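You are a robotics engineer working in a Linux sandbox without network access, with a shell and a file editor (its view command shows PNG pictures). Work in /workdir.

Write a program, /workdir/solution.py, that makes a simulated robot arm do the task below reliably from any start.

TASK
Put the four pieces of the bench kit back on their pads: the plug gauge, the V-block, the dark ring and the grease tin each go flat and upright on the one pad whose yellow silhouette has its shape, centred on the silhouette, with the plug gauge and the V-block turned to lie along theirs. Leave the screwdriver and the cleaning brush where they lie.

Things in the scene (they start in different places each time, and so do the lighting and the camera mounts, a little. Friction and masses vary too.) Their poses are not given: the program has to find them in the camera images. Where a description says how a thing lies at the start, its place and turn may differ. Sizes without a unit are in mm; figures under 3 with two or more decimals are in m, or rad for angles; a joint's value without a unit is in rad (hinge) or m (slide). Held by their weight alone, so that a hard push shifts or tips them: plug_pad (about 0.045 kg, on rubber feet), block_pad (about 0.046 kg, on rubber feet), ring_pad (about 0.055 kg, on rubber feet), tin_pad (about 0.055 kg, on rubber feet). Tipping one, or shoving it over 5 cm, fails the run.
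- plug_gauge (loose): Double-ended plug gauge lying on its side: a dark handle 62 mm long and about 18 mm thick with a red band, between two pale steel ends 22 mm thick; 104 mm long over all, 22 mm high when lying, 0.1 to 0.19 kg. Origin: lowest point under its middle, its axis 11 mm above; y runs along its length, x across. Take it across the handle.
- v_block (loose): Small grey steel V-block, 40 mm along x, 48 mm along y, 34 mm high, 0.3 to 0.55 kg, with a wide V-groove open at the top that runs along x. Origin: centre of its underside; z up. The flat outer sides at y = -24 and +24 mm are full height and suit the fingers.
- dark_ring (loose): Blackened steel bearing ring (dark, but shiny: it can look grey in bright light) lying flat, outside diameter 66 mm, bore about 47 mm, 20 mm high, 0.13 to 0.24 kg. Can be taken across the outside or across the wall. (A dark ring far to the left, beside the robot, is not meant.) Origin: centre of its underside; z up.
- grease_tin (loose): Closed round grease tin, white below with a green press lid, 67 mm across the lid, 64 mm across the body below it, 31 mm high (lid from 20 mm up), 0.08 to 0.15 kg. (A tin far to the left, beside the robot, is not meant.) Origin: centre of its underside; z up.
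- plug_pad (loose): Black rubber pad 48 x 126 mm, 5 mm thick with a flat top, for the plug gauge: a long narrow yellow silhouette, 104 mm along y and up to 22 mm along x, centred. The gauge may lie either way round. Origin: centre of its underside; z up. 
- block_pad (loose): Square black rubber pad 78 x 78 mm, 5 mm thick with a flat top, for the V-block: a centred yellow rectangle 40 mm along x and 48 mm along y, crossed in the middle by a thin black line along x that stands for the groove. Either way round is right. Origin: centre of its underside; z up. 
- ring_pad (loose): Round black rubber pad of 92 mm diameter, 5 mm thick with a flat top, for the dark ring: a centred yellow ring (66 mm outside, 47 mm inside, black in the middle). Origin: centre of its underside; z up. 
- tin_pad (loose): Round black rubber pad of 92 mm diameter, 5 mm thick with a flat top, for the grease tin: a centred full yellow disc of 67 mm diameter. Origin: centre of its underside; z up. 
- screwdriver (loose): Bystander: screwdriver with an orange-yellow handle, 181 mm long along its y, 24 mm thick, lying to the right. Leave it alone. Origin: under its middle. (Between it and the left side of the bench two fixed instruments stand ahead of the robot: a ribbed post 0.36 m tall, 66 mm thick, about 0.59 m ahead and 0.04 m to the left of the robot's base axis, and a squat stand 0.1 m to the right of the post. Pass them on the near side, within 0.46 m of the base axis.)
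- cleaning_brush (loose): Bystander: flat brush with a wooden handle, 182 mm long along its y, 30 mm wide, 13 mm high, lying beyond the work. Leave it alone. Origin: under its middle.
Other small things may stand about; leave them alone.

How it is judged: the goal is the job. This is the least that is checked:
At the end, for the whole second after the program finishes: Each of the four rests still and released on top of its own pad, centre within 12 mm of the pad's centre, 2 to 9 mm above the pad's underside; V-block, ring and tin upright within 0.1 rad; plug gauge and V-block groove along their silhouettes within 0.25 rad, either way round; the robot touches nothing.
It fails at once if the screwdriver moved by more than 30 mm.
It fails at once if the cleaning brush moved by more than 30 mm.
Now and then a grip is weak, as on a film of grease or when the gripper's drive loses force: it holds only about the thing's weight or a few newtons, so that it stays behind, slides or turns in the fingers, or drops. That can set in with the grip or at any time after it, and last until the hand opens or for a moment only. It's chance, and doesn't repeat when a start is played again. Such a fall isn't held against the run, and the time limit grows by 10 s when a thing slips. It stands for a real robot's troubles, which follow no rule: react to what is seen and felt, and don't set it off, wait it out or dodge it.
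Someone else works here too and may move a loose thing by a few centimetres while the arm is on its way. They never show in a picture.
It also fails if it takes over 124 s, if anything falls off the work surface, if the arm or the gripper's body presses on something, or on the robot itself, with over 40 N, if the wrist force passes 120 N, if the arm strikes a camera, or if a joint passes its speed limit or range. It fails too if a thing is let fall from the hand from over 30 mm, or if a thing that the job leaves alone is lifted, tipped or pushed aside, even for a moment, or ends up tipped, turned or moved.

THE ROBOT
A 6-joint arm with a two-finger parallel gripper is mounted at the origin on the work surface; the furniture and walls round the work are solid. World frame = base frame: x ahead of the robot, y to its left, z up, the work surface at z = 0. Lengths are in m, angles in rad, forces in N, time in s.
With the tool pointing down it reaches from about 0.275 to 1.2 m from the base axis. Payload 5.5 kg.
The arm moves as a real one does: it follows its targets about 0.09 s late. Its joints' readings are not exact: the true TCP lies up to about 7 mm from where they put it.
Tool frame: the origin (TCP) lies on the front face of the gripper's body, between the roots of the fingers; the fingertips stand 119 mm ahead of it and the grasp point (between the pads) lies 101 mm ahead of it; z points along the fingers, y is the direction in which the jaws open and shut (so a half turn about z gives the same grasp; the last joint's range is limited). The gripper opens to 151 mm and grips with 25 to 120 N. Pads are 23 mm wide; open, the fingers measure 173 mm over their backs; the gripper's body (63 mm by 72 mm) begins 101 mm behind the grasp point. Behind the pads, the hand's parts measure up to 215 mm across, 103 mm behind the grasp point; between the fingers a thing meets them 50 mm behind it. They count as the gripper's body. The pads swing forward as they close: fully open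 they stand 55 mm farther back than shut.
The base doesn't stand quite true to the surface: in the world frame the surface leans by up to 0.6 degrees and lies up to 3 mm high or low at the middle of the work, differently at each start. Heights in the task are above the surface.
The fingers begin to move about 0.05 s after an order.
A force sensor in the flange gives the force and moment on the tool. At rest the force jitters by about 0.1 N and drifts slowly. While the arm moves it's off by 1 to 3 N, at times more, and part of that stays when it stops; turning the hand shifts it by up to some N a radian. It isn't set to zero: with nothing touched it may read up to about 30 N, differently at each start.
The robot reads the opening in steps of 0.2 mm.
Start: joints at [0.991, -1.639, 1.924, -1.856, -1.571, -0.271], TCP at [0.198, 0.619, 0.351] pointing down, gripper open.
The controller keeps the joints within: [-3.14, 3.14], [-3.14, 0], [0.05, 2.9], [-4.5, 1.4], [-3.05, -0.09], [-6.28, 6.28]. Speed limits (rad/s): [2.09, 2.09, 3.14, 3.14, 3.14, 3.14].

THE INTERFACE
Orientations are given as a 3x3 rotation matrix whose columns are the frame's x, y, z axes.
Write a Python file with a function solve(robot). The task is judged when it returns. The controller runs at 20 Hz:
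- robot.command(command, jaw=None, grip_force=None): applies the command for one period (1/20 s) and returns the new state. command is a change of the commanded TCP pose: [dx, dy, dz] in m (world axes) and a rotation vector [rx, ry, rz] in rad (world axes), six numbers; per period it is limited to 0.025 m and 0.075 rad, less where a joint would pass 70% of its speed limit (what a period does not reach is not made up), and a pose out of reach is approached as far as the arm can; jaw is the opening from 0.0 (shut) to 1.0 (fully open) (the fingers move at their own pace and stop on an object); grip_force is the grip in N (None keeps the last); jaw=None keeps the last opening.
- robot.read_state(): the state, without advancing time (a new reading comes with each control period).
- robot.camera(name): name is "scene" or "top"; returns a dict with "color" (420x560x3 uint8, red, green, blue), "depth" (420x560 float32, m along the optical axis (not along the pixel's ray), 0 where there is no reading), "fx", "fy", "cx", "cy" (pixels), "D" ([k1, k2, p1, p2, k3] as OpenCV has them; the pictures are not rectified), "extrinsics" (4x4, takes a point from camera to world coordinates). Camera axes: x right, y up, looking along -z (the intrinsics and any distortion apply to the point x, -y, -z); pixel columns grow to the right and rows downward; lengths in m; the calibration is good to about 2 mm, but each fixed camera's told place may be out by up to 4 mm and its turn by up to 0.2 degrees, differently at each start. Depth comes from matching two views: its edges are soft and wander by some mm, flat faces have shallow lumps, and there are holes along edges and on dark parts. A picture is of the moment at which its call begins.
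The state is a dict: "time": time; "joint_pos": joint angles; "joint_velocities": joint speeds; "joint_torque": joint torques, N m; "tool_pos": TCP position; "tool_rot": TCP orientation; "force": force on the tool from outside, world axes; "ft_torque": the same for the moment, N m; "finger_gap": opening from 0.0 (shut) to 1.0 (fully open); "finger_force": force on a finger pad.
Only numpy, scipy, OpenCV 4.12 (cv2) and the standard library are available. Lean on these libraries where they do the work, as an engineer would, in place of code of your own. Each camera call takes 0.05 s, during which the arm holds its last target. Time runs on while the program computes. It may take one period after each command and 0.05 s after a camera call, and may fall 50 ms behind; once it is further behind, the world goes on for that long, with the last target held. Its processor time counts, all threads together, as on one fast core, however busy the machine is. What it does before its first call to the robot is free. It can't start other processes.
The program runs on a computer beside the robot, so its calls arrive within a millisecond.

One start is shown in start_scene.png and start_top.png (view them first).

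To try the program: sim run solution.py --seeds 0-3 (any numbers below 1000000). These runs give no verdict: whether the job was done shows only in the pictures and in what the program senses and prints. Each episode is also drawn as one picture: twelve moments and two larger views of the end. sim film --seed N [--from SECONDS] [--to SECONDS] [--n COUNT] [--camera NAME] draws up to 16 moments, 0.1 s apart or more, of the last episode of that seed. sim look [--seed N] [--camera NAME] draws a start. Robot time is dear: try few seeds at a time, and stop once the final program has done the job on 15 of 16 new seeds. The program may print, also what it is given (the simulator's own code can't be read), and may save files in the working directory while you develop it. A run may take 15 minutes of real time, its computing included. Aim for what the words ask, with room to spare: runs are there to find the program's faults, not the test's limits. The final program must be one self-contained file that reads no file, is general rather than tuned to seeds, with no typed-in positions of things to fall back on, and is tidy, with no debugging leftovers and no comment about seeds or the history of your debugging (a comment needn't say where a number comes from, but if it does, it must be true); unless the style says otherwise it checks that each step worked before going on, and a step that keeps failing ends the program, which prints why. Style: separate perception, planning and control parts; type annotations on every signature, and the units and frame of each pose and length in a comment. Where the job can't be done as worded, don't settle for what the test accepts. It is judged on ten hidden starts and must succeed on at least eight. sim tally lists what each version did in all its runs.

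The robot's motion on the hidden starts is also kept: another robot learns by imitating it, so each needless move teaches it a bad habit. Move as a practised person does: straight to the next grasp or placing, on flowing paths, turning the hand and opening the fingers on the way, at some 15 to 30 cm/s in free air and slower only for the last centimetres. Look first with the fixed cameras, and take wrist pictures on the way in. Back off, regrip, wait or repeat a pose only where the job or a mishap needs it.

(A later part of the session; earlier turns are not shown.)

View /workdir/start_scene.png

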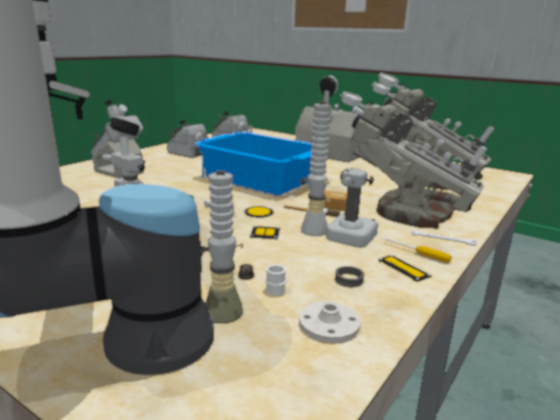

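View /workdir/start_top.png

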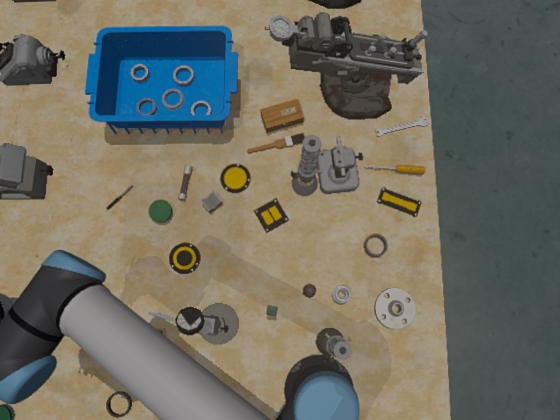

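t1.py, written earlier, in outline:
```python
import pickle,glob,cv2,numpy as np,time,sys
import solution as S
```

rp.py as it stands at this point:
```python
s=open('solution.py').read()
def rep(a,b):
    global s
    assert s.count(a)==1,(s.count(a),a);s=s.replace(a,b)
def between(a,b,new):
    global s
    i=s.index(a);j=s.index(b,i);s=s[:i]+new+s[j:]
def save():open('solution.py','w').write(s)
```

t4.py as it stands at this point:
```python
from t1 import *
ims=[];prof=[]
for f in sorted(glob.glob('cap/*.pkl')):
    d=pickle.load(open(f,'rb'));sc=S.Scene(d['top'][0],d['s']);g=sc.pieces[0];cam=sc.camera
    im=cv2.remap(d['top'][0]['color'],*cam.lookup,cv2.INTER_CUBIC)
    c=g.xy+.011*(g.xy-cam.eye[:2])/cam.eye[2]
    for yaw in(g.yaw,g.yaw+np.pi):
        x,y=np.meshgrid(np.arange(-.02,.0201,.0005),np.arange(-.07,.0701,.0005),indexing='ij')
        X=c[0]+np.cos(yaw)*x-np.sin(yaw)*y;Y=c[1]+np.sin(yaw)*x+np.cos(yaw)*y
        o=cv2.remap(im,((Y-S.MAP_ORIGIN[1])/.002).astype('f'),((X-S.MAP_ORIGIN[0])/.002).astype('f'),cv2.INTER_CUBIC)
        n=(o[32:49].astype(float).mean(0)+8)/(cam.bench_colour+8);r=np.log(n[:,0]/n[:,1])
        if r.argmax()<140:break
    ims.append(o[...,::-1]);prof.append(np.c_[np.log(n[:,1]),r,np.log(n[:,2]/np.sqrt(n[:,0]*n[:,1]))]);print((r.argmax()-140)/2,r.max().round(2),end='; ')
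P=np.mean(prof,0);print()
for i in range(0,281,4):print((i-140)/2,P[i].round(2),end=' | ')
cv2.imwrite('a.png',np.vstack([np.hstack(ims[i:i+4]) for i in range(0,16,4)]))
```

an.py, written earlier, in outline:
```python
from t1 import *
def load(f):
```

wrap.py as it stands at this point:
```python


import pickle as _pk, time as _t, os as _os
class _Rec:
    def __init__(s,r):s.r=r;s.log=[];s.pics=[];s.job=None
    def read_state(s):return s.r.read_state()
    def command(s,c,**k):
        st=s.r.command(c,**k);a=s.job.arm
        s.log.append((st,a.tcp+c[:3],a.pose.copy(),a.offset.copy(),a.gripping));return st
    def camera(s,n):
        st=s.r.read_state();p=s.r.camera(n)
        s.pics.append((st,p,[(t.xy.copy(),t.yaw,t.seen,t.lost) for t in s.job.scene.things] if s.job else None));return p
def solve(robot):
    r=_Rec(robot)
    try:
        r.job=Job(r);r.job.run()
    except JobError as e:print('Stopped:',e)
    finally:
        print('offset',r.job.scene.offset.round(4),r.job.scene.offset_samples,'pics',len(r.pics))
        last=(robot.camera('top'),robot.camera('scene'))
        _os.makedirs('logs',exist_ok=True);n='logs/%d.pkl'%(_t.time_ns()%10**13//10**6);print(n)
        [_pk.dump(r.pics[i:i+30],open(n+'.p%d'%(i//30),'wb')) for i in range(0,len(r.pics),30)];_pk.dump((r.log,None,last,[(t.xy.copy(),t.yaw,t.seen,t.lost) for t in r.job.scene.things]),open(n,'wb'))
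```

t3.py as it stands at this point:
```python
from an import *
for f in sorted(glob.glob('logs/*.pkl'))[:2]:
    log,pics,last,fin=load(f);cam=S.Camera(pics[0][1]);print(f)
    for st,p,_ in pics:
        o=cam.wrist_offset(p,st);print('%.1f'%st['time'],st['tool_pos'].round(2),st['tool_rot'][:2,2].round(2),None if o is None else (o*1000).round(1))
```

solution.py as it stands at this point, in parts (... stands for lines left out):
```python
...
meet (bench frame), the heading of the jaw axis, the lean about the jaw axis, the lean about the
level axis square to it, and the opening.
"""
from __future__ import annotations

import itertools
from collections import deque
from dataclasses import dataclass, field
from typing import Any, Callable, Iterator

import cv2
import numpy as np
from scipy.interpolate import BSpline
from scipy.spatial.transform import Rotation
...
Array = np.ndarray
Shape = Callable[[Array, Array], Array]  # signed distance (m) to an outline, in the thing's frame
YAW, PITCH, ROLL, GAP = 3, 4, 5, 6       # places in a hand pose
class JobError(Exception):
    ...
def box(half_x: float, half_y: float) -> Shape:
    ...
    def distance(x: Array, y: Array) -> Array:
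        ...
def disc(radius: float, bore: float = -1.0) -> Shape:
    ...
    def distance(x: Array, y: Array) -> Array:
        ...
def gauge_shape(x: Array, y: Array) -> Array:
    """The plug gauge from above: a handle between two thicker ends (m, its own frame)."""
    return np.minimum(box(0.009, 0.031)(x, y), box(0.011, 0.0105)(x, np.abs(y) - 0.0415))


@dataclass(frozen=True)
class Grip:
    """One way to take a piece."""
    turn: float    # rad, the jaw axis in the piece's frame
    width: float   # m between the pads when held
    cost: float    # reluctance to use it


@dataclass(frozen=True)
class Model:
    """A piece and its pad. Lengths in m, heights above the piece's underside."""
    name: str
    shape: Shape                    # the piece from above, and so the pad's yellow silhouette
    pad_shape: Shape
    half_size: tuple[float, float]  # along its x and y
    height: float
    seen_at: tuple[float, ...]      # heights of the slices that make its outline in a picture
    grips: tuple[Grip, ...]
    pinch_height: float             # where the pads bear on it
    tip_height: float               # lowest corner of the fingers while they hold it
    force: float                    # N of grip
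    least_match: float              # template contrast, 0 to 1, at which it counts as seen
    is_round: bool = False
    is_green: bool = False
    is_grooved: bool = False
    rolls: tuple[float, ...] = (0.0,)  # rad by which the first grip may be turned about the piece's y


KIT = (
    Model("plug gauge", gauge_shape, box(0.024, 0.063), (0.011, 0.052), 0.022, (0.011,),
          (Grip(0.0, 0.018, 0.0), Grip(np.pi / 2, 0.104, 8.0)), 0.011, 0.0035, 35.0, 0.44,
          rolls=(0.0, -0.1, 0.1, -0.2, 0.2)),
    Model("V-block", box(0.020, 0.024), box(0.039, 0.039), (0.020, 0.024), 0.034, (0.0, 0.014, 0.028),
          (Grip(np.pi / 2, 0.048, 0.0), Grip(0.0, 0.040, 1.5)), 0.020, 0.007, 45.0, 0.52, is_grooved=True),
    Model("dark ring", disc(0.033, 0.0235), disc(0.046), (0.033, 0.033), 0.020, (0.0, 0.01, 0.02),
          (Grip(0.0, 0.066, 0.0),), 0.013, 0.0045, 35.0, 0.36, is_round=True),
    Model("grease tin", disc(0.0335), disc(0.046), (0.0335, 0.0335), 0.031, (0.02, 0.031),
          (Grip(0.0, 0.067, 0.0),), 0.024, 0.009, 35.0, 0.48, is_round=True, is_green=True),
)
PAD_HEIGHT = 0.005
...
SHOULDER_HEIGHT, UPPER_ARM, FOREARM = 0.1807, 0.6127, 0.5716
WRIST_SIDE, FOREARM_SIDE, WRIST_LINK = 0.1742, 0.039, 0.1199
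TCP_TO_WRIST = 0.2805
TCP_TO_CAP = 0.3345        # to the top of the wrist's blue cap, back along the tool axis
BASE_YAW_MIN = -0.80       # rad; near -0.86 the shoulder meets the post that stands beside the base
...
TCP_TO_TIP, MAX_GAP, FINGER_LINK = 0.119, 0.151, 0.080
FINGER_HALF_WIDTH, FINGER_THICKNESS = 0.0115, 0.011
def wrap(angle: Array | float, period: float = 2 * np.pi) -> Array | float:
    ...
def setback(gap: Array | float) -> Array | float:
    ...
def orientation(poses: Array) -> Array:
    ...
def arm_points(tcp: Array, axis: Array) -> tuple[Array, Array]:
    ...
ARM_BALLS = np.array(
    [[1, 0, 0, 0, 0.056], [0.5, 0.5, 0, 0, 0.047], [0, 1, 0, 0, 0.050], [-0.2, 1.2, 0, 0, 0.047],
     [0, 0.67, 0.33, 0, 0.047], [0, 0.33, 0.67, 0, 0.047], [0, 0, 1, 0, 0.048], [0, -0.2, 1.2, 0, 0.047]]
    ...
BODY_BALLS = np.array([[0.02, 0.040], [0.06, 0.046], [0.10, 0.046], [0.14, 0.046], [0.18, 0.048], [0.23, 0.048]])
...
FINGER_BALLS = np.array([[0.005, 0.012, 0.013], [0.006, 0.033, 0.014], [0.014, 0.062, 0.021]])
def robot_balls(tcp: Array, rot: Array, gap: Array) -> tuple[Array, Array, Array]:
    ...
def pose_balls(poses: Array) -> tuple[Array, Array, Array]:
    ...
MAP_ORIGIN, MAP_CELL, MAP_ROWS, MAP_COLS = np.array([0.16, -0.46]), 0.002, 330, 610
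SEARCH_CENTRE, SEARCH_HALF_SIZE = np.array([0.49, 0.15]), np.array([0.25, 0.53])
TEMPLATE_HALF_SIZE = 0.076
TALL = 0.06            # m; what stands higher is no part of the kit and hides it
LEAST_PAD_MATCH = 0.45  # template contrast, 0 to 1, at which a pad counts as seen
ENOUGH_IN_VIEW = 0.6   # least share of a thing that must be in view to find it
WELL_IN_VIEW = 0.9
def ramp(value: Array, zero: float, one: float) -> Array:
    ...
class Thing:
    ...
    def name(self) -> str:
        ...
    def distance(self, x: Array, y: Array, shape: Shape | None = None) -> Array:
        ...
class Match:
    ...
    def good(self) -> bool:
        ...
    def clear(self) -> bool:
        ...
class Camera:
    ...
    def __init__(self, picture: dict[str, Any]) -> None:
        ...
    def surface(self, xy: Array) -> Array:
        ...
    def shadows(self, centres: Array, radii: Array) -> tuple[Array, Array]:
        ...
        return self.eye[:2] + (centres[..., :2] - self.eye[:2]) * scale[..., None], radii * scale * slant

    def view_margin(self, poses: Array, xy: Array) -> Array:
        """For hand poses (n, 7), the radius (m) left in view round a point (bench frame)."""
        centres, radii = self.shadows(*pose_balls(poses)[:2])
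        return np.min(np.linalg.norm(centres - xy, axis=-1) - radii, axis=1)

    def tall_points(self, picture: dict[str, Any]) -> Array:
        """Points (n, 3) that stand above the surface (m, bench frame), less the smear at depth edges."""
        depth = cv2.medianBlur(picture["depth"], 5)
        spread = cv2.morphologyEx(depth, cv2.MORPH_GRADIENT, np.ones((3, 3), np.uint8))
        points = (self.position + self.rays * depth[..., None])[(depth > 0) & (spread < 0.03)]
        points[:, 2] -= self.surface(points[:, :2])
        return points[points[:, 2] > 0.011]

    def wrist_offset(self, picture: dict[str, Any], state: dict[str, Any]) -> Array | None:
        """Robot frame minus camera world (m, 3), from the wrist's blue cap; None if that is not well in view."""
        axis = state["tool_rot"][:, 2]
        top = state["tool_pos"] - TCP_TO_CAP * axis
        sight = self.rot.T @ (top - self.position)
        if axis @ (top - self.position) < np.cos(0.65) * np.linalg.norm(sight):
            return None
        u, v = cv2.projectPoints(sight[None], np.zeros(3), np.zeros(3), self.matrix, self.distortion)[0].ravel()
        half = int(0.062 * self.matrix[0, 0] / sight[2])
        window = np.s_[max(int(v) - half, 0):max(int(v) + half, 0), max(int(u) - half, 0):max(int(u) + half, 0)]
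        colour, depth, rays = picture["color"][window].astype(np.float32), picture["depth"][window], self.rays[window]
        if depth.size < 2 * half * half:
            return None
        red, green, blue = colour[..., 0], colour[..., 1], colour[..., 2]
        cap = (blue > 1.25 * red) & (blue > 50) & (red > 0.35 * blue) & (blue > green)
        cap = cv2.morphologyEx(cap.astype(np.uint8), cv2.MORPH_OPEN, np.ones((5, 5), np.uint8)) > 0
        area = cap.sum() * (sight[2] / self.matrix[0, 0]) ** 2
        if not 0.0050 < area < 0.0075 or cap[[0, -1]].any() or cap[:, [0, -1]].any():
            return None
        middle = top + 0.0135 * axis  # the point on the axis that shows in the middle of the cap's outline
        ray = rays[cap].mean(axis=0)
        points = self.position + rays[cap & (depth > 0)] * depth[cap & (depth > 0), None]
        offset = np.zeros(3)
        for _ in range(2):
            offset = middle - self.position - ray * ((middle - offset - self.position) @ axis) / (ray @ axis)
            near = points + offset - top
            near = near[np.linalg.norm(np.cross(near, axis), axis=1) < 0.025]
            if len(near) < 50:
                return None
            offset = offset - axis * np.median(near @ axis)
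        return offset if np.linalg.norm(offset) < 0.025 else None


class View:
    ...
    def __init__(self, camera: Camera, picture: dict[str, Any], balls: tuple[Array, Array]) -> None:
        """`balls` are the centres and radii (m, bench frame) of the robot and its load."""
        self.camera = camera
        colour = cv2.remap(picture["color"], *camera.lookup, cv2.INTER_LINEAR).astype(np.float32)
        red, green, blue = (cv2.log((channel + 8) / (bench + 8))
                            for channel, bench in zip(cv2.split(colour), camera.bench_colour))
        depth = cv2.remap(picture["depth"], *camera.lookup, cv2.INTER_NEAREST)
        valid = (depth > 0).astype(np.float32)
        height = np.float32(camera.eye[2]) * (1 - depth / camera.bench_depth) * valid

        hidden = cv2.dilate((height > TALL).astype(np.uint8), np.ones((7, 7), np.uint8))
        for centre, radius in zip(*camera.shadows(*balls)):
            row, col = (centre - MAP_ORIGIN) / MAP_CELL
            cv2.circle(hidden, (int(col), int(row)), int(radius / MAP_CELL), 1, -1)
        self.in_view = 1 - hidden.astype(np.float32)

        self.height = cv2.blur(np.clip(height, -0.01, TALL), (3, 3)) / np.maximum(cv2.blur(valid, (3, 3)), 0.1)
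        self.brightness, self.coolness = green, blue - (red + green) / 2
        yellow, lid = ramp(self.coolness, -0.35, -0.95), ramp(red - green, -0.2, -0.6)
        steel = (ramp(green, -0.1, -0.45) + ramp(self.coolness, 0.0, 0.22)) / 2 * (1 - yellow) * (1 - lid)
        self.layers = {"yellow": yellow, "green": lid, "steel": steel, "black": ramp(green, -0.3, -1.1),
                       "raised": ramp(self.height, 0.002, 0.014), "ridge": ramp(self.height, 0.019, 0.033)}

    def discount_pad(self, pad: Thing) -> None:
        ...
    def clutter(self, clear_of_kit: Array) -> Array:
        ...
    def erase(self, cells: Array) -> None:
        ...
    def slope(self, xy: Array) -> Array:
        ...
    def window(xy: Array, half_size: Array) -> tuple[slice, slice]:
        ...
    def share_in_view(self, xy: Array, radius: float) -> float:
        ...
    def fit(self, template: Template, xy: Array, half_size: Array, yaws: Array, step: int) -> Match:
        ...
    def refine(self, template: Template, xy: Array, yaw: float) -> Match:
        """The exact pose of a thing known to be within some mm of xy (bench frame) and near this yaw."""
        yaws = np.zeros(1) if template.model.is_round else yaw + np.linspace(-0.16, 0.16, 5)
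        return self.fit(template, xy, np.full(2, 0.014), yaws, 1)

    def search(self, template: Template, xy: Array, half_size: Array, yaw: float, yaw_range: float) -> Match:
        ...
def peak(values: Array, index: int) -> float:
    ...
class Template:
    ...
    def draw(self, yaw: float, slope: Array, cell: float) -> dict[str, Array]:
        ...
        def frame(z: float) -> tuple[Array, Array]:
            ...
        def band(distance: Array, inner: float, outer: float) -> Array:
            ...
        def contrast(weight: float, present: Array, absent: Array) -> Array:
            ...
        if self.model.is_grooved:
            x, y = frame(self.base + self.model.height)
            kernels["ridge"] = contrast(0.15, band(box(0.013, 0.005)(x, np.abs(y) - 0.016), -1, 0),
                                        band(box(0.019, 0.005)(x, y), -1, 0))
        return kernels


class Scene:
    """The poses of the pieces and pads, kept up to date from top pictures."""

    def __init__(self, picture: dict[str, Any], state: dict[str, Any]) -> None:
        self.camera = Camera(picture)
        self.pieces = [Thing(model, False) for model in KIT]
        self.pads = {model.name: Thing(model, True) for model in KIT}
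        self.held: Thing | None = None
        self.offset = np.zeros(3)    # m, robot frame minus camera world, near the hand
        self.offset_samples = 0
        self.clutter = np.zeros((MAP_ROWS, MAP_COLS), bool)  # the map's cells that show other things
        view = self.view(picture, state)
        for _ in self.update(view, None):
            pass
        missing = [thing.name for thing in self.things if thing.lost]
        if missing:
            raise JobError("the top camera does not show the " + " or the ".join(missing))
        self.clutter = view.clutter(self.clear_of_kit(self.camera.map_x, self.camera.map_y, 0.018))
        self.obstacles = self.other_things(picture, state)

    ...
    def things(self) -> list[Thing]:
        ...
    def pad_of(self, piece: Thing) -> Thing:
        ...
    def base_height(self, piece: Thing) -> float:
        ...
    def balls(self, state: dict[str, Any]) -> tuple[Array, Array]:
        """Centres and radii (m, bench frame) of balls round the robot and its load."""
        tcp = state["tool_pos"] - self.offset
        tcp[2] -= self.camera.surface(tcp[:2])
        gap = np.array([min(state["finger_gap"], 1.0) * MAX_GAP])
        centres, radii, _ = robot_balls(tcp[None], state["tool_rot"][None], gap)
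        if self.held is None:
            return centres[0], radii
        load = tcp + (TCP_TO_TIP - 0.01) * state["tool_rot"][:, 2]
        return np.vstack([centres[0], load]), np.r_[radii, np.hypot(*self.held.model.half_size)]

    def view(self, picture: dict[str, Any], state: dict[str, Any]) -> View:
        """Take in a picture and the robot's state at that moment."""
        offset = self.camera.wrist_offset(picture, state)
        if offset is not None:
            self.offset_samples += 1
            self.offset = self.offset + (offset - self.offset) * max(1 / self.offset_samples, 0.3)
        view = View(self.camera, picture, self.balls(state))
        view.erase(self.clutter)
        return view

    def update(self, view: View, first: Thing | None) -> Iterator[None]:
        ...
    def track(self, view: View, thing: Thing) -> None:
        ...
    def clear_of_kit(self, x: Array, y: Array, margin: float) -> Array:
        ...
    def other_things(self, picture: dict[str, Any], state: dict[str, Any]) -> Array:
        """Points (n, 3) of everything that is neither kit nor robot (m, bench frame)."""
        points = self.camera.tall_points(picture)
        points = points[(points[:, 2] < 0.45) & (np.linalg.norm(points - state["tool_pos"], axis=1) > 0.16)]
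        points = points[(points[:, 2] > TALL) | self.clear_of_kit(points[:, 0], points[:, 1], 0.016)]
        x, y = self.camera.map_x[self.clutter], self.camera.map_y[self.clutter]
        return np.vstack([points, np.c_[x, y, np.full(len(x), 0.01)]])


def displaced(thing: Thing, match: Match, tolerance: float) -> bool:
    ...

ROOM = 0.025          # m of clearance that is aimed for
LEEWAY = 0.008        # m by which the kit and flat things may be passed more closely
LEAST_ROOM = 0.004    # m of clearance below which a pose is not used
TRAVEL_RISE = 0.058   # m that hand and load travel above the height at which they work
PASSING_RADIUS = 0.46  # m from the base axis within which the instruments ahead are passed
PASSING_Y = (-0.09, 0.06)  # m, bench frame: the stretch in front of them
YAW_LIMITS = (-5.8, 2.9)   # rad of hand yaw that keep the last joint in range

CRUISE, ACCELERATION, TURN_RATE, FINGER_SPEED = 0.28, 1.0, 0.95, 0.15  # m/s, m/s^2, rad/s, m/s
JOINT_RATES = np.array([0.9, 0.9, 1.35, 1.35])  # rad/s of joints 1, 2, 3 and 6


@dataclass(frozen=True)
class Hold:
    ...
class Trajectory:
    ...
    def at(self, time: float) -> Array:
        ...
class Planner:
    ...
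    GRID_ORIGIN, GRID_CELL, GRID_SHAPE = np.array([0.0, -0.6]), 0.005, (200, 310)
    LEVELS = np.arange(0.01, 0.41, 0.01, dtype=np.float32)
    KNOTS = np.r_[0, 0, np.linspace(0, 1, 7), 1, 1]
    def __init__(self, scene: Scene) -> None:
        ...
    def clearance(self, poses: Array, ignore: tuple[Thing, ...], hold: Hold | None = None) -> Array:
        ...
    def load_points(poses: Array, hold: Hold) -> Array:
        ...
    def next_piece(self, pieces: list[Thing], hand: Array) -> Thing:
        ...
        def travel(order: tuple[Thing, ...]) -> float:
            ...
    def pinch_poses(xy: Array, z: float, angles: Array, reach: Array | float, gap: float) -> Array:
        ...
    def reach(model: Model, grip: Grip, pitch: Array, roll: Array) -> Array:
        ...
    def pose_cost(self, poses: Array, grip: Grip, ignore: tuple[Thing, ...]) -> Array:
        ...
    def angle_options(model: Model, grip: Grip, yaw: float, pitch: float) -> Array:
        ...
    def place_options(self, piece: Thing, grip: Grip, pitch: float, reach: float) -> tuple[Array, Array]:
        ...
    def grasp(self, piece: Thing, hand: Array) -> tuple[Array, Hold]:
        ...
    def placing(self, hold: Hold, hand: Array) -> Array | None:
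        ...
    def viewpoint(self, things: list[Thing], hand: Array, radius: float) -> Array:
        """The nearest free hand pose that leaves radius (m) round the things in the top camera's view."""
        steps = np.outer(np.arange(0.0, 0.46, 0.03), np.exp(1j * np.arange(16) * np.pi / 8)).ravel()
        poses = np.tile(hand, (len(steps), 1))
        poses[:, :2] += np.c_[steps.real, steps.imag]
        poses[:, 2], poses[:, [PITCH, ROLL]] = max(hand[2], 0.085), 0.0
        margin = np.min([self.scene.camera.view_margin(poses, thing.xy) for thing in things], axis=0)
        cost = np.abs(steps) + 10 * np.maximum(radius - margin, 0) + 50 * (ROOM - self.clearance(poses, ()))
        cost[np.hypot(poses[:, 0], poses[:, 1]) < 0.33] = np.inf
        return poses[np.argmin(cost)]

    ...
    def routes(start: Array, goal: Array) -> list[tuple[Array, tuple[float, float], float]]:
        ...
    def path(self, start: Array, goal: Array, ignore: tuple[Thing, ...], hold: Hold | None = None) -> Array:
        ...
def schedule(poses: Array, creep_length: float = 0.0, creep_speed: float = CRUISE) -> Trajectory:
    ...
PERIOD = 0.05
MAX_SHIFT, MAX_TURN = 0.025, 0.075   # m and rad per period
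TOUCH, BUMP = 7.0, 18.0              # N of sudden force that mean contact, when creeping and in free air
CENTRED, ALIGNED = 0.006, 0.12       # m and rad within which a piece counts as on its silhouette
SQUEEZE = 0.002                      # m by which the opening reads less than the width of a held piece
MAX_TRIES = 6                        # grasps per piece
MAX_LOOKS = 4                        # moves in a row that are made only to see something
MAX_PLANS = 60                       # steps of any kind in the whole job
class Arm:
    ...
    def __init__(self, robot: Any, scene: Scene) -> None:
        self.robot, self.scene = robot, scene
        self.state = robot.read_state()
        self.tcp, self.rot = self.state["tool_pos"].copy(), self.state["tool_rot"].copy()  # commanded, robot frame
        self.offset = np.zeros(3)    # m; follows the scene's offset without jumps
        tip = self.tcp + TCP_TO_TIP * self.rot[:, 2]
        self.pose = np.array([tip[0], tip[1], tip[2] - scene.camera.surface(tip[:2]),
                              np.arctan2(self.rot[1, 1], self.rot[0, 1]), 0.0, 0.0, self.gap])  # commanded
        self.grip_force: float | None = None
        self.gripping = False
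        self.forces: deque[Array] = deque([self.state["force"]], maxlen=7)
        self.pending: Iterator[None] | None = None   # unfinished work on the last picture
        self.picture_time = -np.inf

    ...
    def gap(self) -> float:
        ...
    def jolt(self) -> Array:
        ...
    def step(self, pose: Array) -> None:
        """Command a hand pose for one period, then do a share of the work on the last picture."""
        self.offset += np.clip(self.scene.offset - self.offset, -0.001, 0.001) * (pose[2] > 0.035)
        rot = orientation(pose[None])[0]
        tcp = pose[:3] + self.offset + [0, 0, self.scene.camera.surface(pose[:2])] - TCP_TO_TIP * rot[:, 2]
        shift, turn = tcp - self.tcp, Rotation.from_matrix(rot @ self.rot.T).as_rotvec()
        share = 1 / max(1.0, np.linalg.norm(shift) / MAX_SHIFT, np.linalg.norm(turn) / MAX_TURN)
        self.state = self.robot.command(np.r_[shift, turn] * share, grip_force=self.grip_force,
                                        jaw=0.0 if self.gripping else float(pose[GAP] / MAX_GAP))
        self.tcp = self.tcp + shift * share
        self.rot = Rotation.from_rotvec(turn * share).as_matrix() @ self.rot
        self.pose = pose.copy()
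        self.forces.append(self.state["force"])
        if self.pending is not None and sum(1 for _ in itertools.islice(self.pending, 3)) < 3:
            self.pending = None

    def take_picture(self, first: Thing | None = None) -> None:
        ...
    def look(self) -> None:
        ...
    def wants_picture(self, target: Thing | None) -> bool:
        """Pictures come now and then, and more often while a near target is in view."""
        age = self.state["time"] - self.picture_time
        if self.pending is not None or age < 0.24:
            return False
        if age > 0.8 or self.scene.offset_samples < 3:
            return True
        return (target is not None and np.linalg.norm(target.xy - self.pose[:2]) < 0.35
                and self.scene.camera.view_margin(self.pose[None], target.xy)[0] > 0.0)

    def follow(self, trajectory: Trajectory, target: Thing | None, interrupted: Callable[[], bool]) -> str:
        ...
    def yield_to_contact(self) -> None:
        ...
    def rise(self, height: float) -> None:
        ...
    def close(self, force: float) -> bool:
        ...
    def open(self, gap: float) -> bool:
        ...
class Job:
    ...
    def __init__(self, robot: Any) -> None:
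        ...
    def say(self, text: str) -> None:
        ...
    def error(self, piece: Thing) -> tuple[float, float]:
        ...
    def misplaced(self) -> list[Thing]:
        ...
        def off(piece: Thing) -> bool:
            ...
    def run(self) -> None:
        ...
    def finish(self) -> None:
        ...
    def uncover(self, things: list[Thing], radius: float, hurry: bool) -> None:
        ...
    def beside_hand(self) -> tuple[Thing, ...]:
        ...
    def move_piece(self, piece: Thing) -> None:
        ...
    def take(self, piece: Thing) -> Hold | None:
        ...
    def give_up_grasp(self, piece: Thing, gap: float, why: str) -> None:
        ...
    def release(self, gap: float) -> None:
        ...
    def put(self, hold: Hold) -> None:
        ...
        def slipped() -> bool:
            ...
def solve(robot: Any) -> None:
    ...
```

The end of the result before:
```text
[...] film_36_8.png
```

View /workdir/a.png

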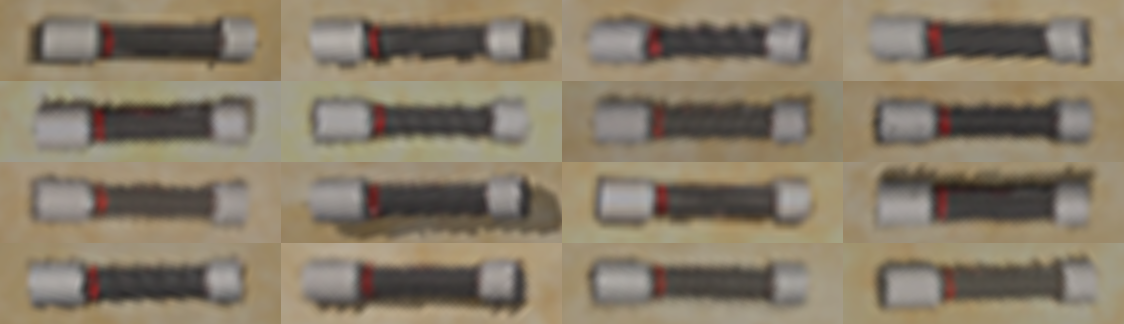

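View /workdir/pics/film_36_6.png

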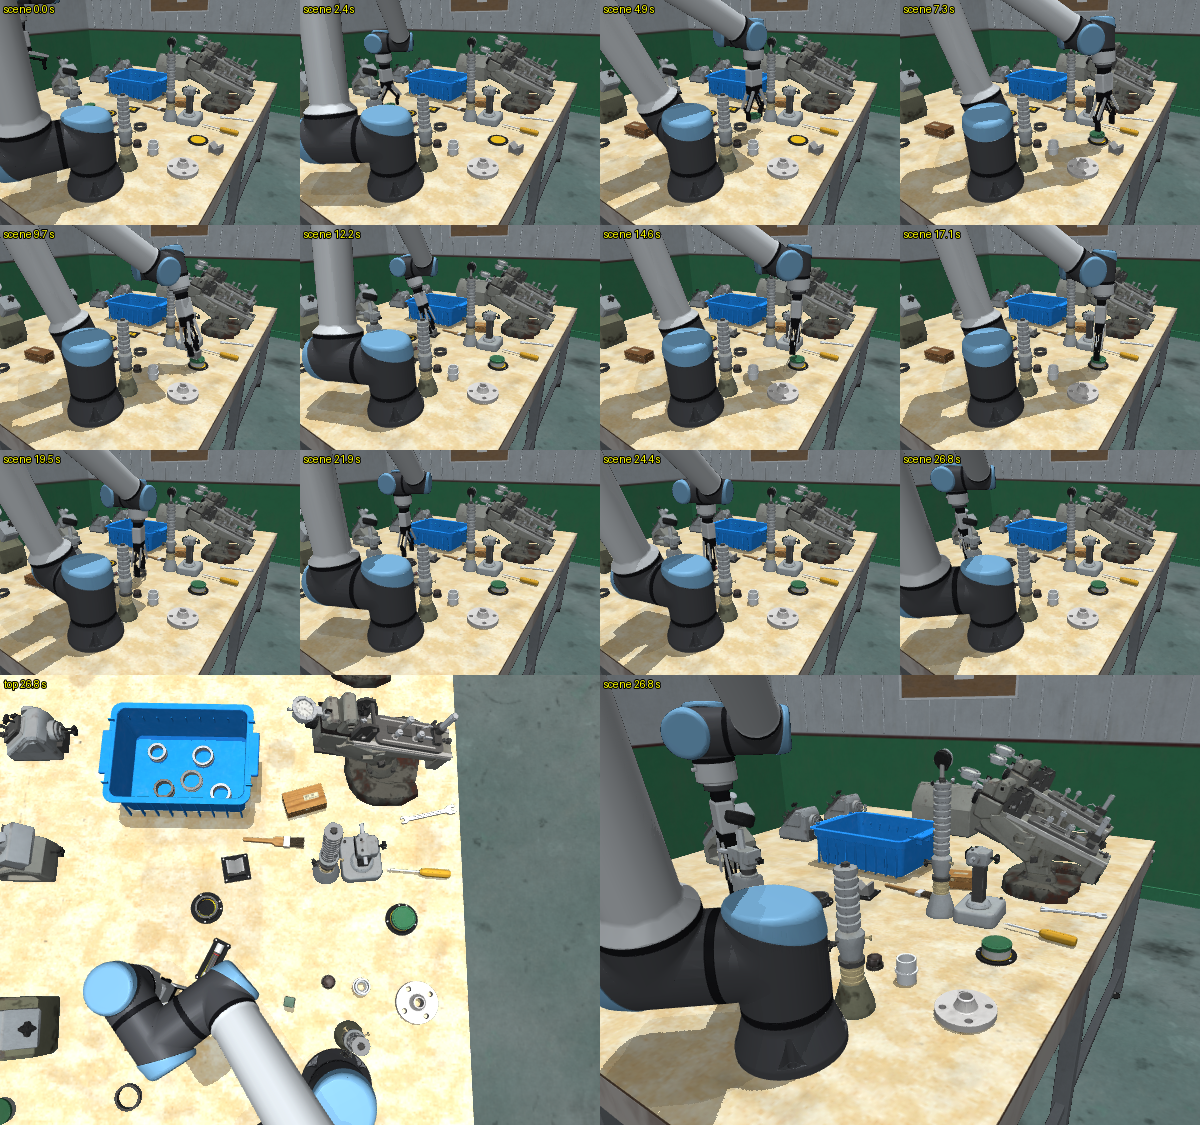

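```bash
cd /workdir; cat > t5.py <<'E'
from t1 import *
rows=[]
for f in sorted(glob.glob('cap/*.pkl'))[4:7]:
    d=pickle.load(open(f,'rb'));sc=S.Scene(d['top'][0],d['s']);p=d['top'][0];cam=sc.camera
    P=cam.position+cam.rays*p['depth'][...,None];sl=np.s_[285:365,120:260]
    h=cv2.applyColorMap(np.clip(P[...,2]/.36*255,0,255).astype(np.uint8),cv2.COLORMAP_TURBO);h[p['depth']==0]=255
    o=sc.obstacles;H=np.zeros((80,140));i=((.35-o[:,0])/.003).astype(int);j=((.6-o[:,1])/.003).astype(int);m=(i>=0)&(i<80)&(j>=0)&(j<140);np.maximum.at(H,(i[m],j[m]),o[m,2])
    rows.append(cv2.resize(np.hstack([p['color'][sl][...,::-1],h[sl],cv2.applyColorMap(np.clip(H/.36*255,0,255).astype(np.uint8),cv2.COLORMAP_TURBO)]),None,fx=4,fy=4,interpolation=0))
    Q=P[sl][p['depth'][sl]>0];Q=Q[(Q[:,2]>.08)&(Q[:,2]<.3)&(Q[:,1]>.35)&(Q[:,1]<.5)&(Q[:,0]<.24)&(Q[:,0]>.17)];print(len(Q),np.percentile(Q,[5,50,95],axis=0))
log,pics=pickle.load(open('e1.pkl','rb'))
rows.append(np.hstack([cv2.resize(pics[k][3]['color'][90:250,40:180,::-1],None,fx=4,fy=4,interpolation=cv2.INTER_CUBIC) for k in (0,2,5)]))
cv2.imwrite('a.png',np.vstack(rows))
E
python3 t5.py
```

View /workdir/a.png

```text
76 [[0.195 0.378 0.09 ]
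 [0.202 0.435 0.189]
 [0.23  0.488 0.256]]
32 [[0.2   0.382 0.107]
 [0.208 0.41  0.187]
 [0.212 0.441 0.212]]
52 [[0.177 0.357 0.089]
 [0.2   0.396 0.194]
 [0.209 0.447 0.229]]
```

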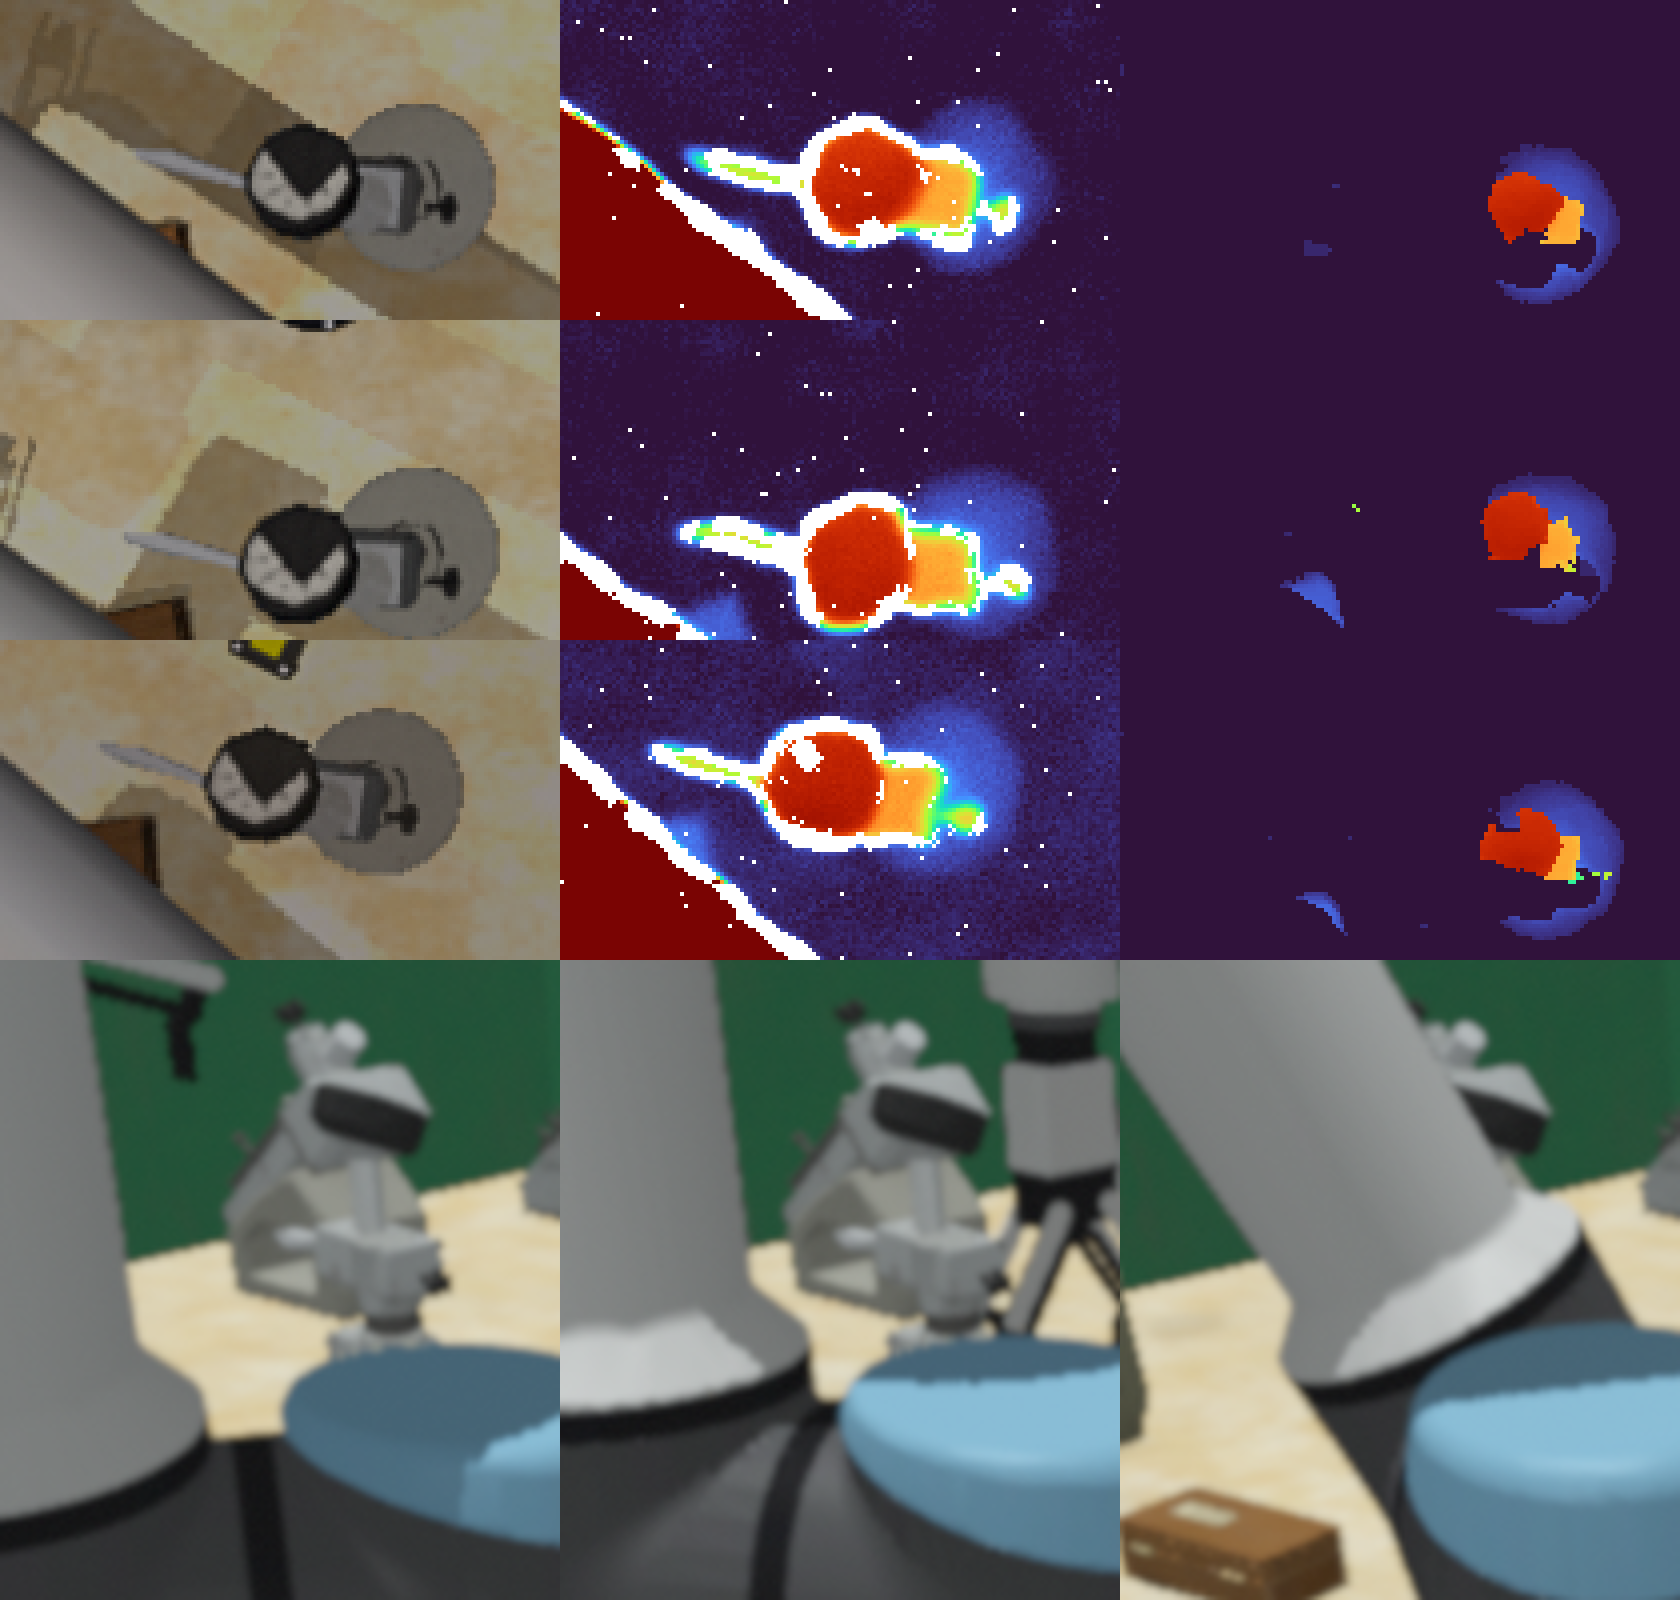

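```bash
cd /workdir; cat > p5.py <<'E'
from rp import *
between("    def tall_points(","    def wrist_offset",'''    def raised_points(self, picture: dict[str, Any]) -> Array:
        """Points (n, 3) above the surface and below the raised arm (m, bench frame)."""
        # Thin parts are mostly holes, so a hole takes the depth of its nearest neighbour.
        depth = np.where(picture["depth"] > 0, picture["depth"], np.float32(10))
        depth = np.where(picture["depth"] > 0, depth, cv2.erode(depth, np.ones((3, 3), np.uint8)))
        points = self.position + self.rays * depth[..., None]
        points[..., 2] -= self.surface(points[..., :2])
        height = points[..., 2].astype(np.float32)
        arm = cv2.dilate((height > 0.45).astype(np.uint8), cv2.getStructuringElement(cv2.MORPH_ELLIPSE, (13, 13)))
        return points[(arm == 0) & ((height > 0.025) | (height > 0) & (cv2.medianBlur(height, 5) > 0.011))]

''')
rep("""        points = self.camera.tall_points(picture)
        points = points[(points[:, 2] < 0.45) & (np.linalg.norm(points - state["tool_pos"], axis=1) > 0.16)]
""","""        points = self.camera.raised_points(picture)
        points = points[np.linalg.norm(points - state["tool_pos"], axis=1) > 0.14]
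""")
rep("        cost[np.hypot(poses[:, 0], poses[:, 1]) < 0.33] = np.inf\n",
"        cost[np.any((poses[:, :2] < OPEN_SPACE[0]) | (poses[:, :2] > OPEN_SPACE[1]), axis=1)] = np.inf\n")
rep("YAW_LIMITS = (","OPEN_SPACE = np.array([[0.34, -0.3], [0.68, 0.66]])  # m, bench frame: corners of where the hand may step aside\nYAW_LIMITS = (")
# red band
rep("    is_grooved: bool = False\n","    is_grooved: bool = False\n    band_at: float = 0.0            # distance of a red band from its middle, along its y; 0 if it has none\n")
rep("          rolls=(0.0,","          band_at=0.0213, rolls=(0.0,")
rep('''"raised": ramp(self.height, 0.002''','''"red": ramp(red - green, 0.25, 0.6) * ramp(green - blue, 0.3, 0.1),
                       "raised": ramp(self.height, 0.002''')
rep("""        return self.fit(template, xy, np.full(2, 0.014), yaws, 1)
""",'''        match = self.fit(template, xy, np.full(2, 0.014), yaws, 1)
        return self.align_band(template, match) if template.model.band_at and not template.is_pad else match

    def align_band(self, template: Template, match: Match) -> Match:
        """Shift a match along the piece to agree with its red band, which shows better than its pale ends."""
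        window = self.window(match.xy, np.full(2, 0.05))
        centre = match.xy + self.slope(match.xy) * (template.base + 0.016)
        offsets = np.dstack([self.camera.map_x[window], self.camera.map_y[window]]) - centre
        axis = np.array([-np.sin(match.yaw), np.cos(match.yaw)])
        along, across = offsets @ axis, offsets @ [axis[1], -axis[0]]
        red = self.layers["red"][window] * self.in_view[window]
        red = red * (np.abs(across) < 0.012) * (np.abs(np.abs(along) - template.model.band_at) < 0.012)
        side = np.sign(np.sum(red * along))
        red = red * (along * side > 0)
        if red.sum() < 2:
            return match
        shift = np.average(along, weights=red) - side * template.model.band_at
        return replace(match, xy=match.xy + shift * axis)
''')
rep("import dataclass, field","import dataclass, field, replace")
# offset model
rep("class Scene:",'''class Alignment:
    """Robot frame minus camera world as a linear function of the place, fitted to sightings of the wrist."""
    STIFFNESS = np.diag([1e-3, 0.04, 0.04])  # keeps the slopes small until the sightings are spread out

    def __init__(self) -> None:
        self.count = 0
        self.moments, self.sums = self.STIFFNESS.copy(), np.zeros((3, 3))
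        self.terms = np.zeros((3, 3))

    def add(self, xy: Array, offset: Array) -> None:
        """Take in an offset (m, 3) seen with the hand at xy (m, bench frame)."""
        place = np.r_[1.0, xy - SEARCH_CENTRE]
        self.count += 1
        self.moments += np.outer(place, place)
        self.sums += np.outer(place, offset)
        self.terms = np.linalg.solve(self.moments, self.sums)

    def at(self, xy: Array) -> Array:
        """The offset (m, 3) with the hand at xy (m, bench frame)."""
        return np.r_[1.0, xy - SEARCH_CENTRE] @ self.terms


class Scene:''')
rep("""        self.offset = np.zeros(3)    # m, robot frame minus camera world, near the hand
        self.offset_samples = 0
""","""        self.alignment = Alignment()
""")
rep("""state["tool_pos"] - self.offset
""","""state["tool_pos"] - self.alignment.at(state["tool_pos"][:2])
""")
rep("""            self.offset_samples += 1
            self.offset = self.offset + (offset - self.offset) * max(1 / self.offset_samples, 0.3)
""","""            self.alignment.add(state["tool_pos"][:2], offset)
""")
rep("        self.offset += np.clip(self.scene.offset - self.offset, -0.001, 0.001) * (pose[2] > 0.035)\n",
"        if pose[2] > 0.035:\n            self.offset += np.clip(self.scene.alignment.at(pose[:2]) - self.offset, -0.001, 0.001)\n")
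rep("follows the scene's offset without jumps","robot frame minus camera world, changed without jumps")
rep("self.scene.offset_samples < 3","self.scene.alignment.count < 3")
save()
w=open('wrap.py').read()
w=w.replace("r.job.scene.offset.round(4),r.job.scene.offset_samples","(r.job.scene.alignment.terms*1000).round(1).tolist()").replace("last=(robot.camera('top'),robot.camera('scene'))","last=None")
open('wrap.py','w').write(w)
E
python3 p5.py; python3 t4.py | head -1; python3 t5.py >/dev/null;  cp a.png b.png; python3 t2.py | grep -E "no free|no grasp|c 0.0[01]| 0.0[01][0-9] T"
cat > t6.py <<'E'
from an import *
src=open('solution.py').read()
ev=sum([events(f) for f in sorted(glob.glob('logs/*.pkl'))],[]);L={f:load(f)[1] for f in {e['f'] for e in ev}}
u=lambda a:np.array([np.cos(a),np.sin(a)]);A=[];B=[]
for f,pics in L.items():
    cam=S.Camera(pics[0][1]);sm=[(st,cam.wrist_offset(p,st)) for st,p,_ in pics];sm=[x for x in sm if x[1] is not None]
    for e in ev:
        if e['f']!=f:continue
        def off(t,p):
            a=S.Alignment()
            for st,o in sm:
                if st['time']<t:a.add(st['tool_pos'][:2],o)
            return a.at(p[:2])[:2]
        da=off(e['t']-2.5,e['pa'])-e['oa'][:2];db=off(e['t'],e['pb'])-e['ob'][:2]
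        j,t,t0=u(e['pb'][3]),u(e['pb'][3]+np.pi/2),u(e['pa'][3]+np.pi/2)
        bas=lambda q,p:np.array([u(q),u(q+np.pi/2),(p[:2]-[.25,.11])/.85,[1,0],[0,1]])
        if np.linalg.norm(e['e'])>.012:continue
        A.append(bas(e['qb'],e['pb'])@j);B.append((e['e']+db)@j*1000)
        if e['k'] or len(sys.argv)>1:A.append(bas(e['qb'],e['pb'])@t-bas(e['qa'],e['pa'])@t0);B.append(((e['e']+db)@t-da@t0)*1000)
A=np.array(A);B=np.array(B);print('rms',np.sqrt((B**2).mean()))
for cols in([0],[2],[0,2],[0,1,2],[0,1,2,3,4]):
    w=np.linalg.lstsq(A[:,cols],B,rcond=None)[0];print(cols,w,np.std(B-A[:,cols]@w))
E
python3 t6.py
cat > pk.py <<'E'
import pickle,sys,glob,numpy as np
for f in sys.argv[1:] or sorted(glob.glob('logs/*.pkl')):
    log=pickle.load(open(f,'rb'))[0];F=np.array([l[0]['force'] for l in log]);F=np.linalg.norm(F-np.median(F,0),axis=1)
    print(f,[('%.2f'%log[i][0]['time'],int(F[i])) for i in range(1,len(F)-1) if F[i]>25 and F[i]>=F[i-1] and F[i]>F[i+1]])
E
python3 pk.py
```

View /workdir/b.png

```text
-20.0 0.82; -22.5 0.88; -23.0 0.72; -23.0 0.82; -21.5 0.99; -20.5 0.89; -21.5 0.49; -20.5 0.82; -20.5 0.68; -23.0 0.73; -21.0 0.83; -21.5 0.73; -21.5 0.81; -23.5 0.72; -21.0 0.52; -20.0 0.52; 
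7 V-bl [ 0.31  0.32  0.    0.63 -0.   -0.    0.1 ] [ 0.49  0.32  0.01  1.81 -0.    0.  ] w0.048 c 0.019 0.024 T 2.4 2.1 cpu 0.01 0.02 0.01 q1 0.27
9 grea [ 0.44  0.05  0.   -0.79 -0.   -0.    0.12] [ 0.52  0.42  0.01 -0.79 -0.    0.  ] w0.067 c 0.019 0.025 T 2.2 2.3 cpu 0.00 0.02 0.01 q1 -0.30
10 dark [ 0.47 -0.22 -0.   -1.57 -0.   -0.    0.12] [ 0.66  0.14  0.   -1.57 -0.    0.  ] w0.066 c 0.025 0.016 T 1.7 3.0 cpu 0.01 0.01 0.21 q1 -0.78
10 grea [ 0.42  0.12  0.   -1.57 -0.   -0.    0.12] [ 0.38  0.41  0.01 -1.57 -0.    0.  ] w0.067 c 0.016 0.025 T 2.1 2.0 cpu 0.00 0.03 0.01 q1 -0.12
rms 1.602861829842998
[0] [-0.784] 1.4806358246874336
[2] [-1.471] 1.5278502752794167
[0, 2] [-1.041  0.648] 1.470356915692971
[0, 1, 2] [-0.831  0.581  0.117] 1.4132489729330708
[0, 1, 2, 3, 4] [-4.326  1.502  5.263  1.943 -1.636] 1.3325111984310898
logs/8666521.pkl [('8.69', 35), ('10.59', 47), ('21.19', 28)]
logs/8677314.pkl [('16.73', 26), ('25.33', 27)]
logs/8685760.pkl [('4.52', 50), ('12.62', 26), ('15.02', 27), ('17.97', 27)]
logs/8737516.pkl [('3.12', 29), ('5.62', 31), ('7.53', 26), ('16.43', 33)]
logs/8757656.pkl [('3.62', 26), ('11.12', 38), ('19.13', 27), ('21.13', 89)]
```

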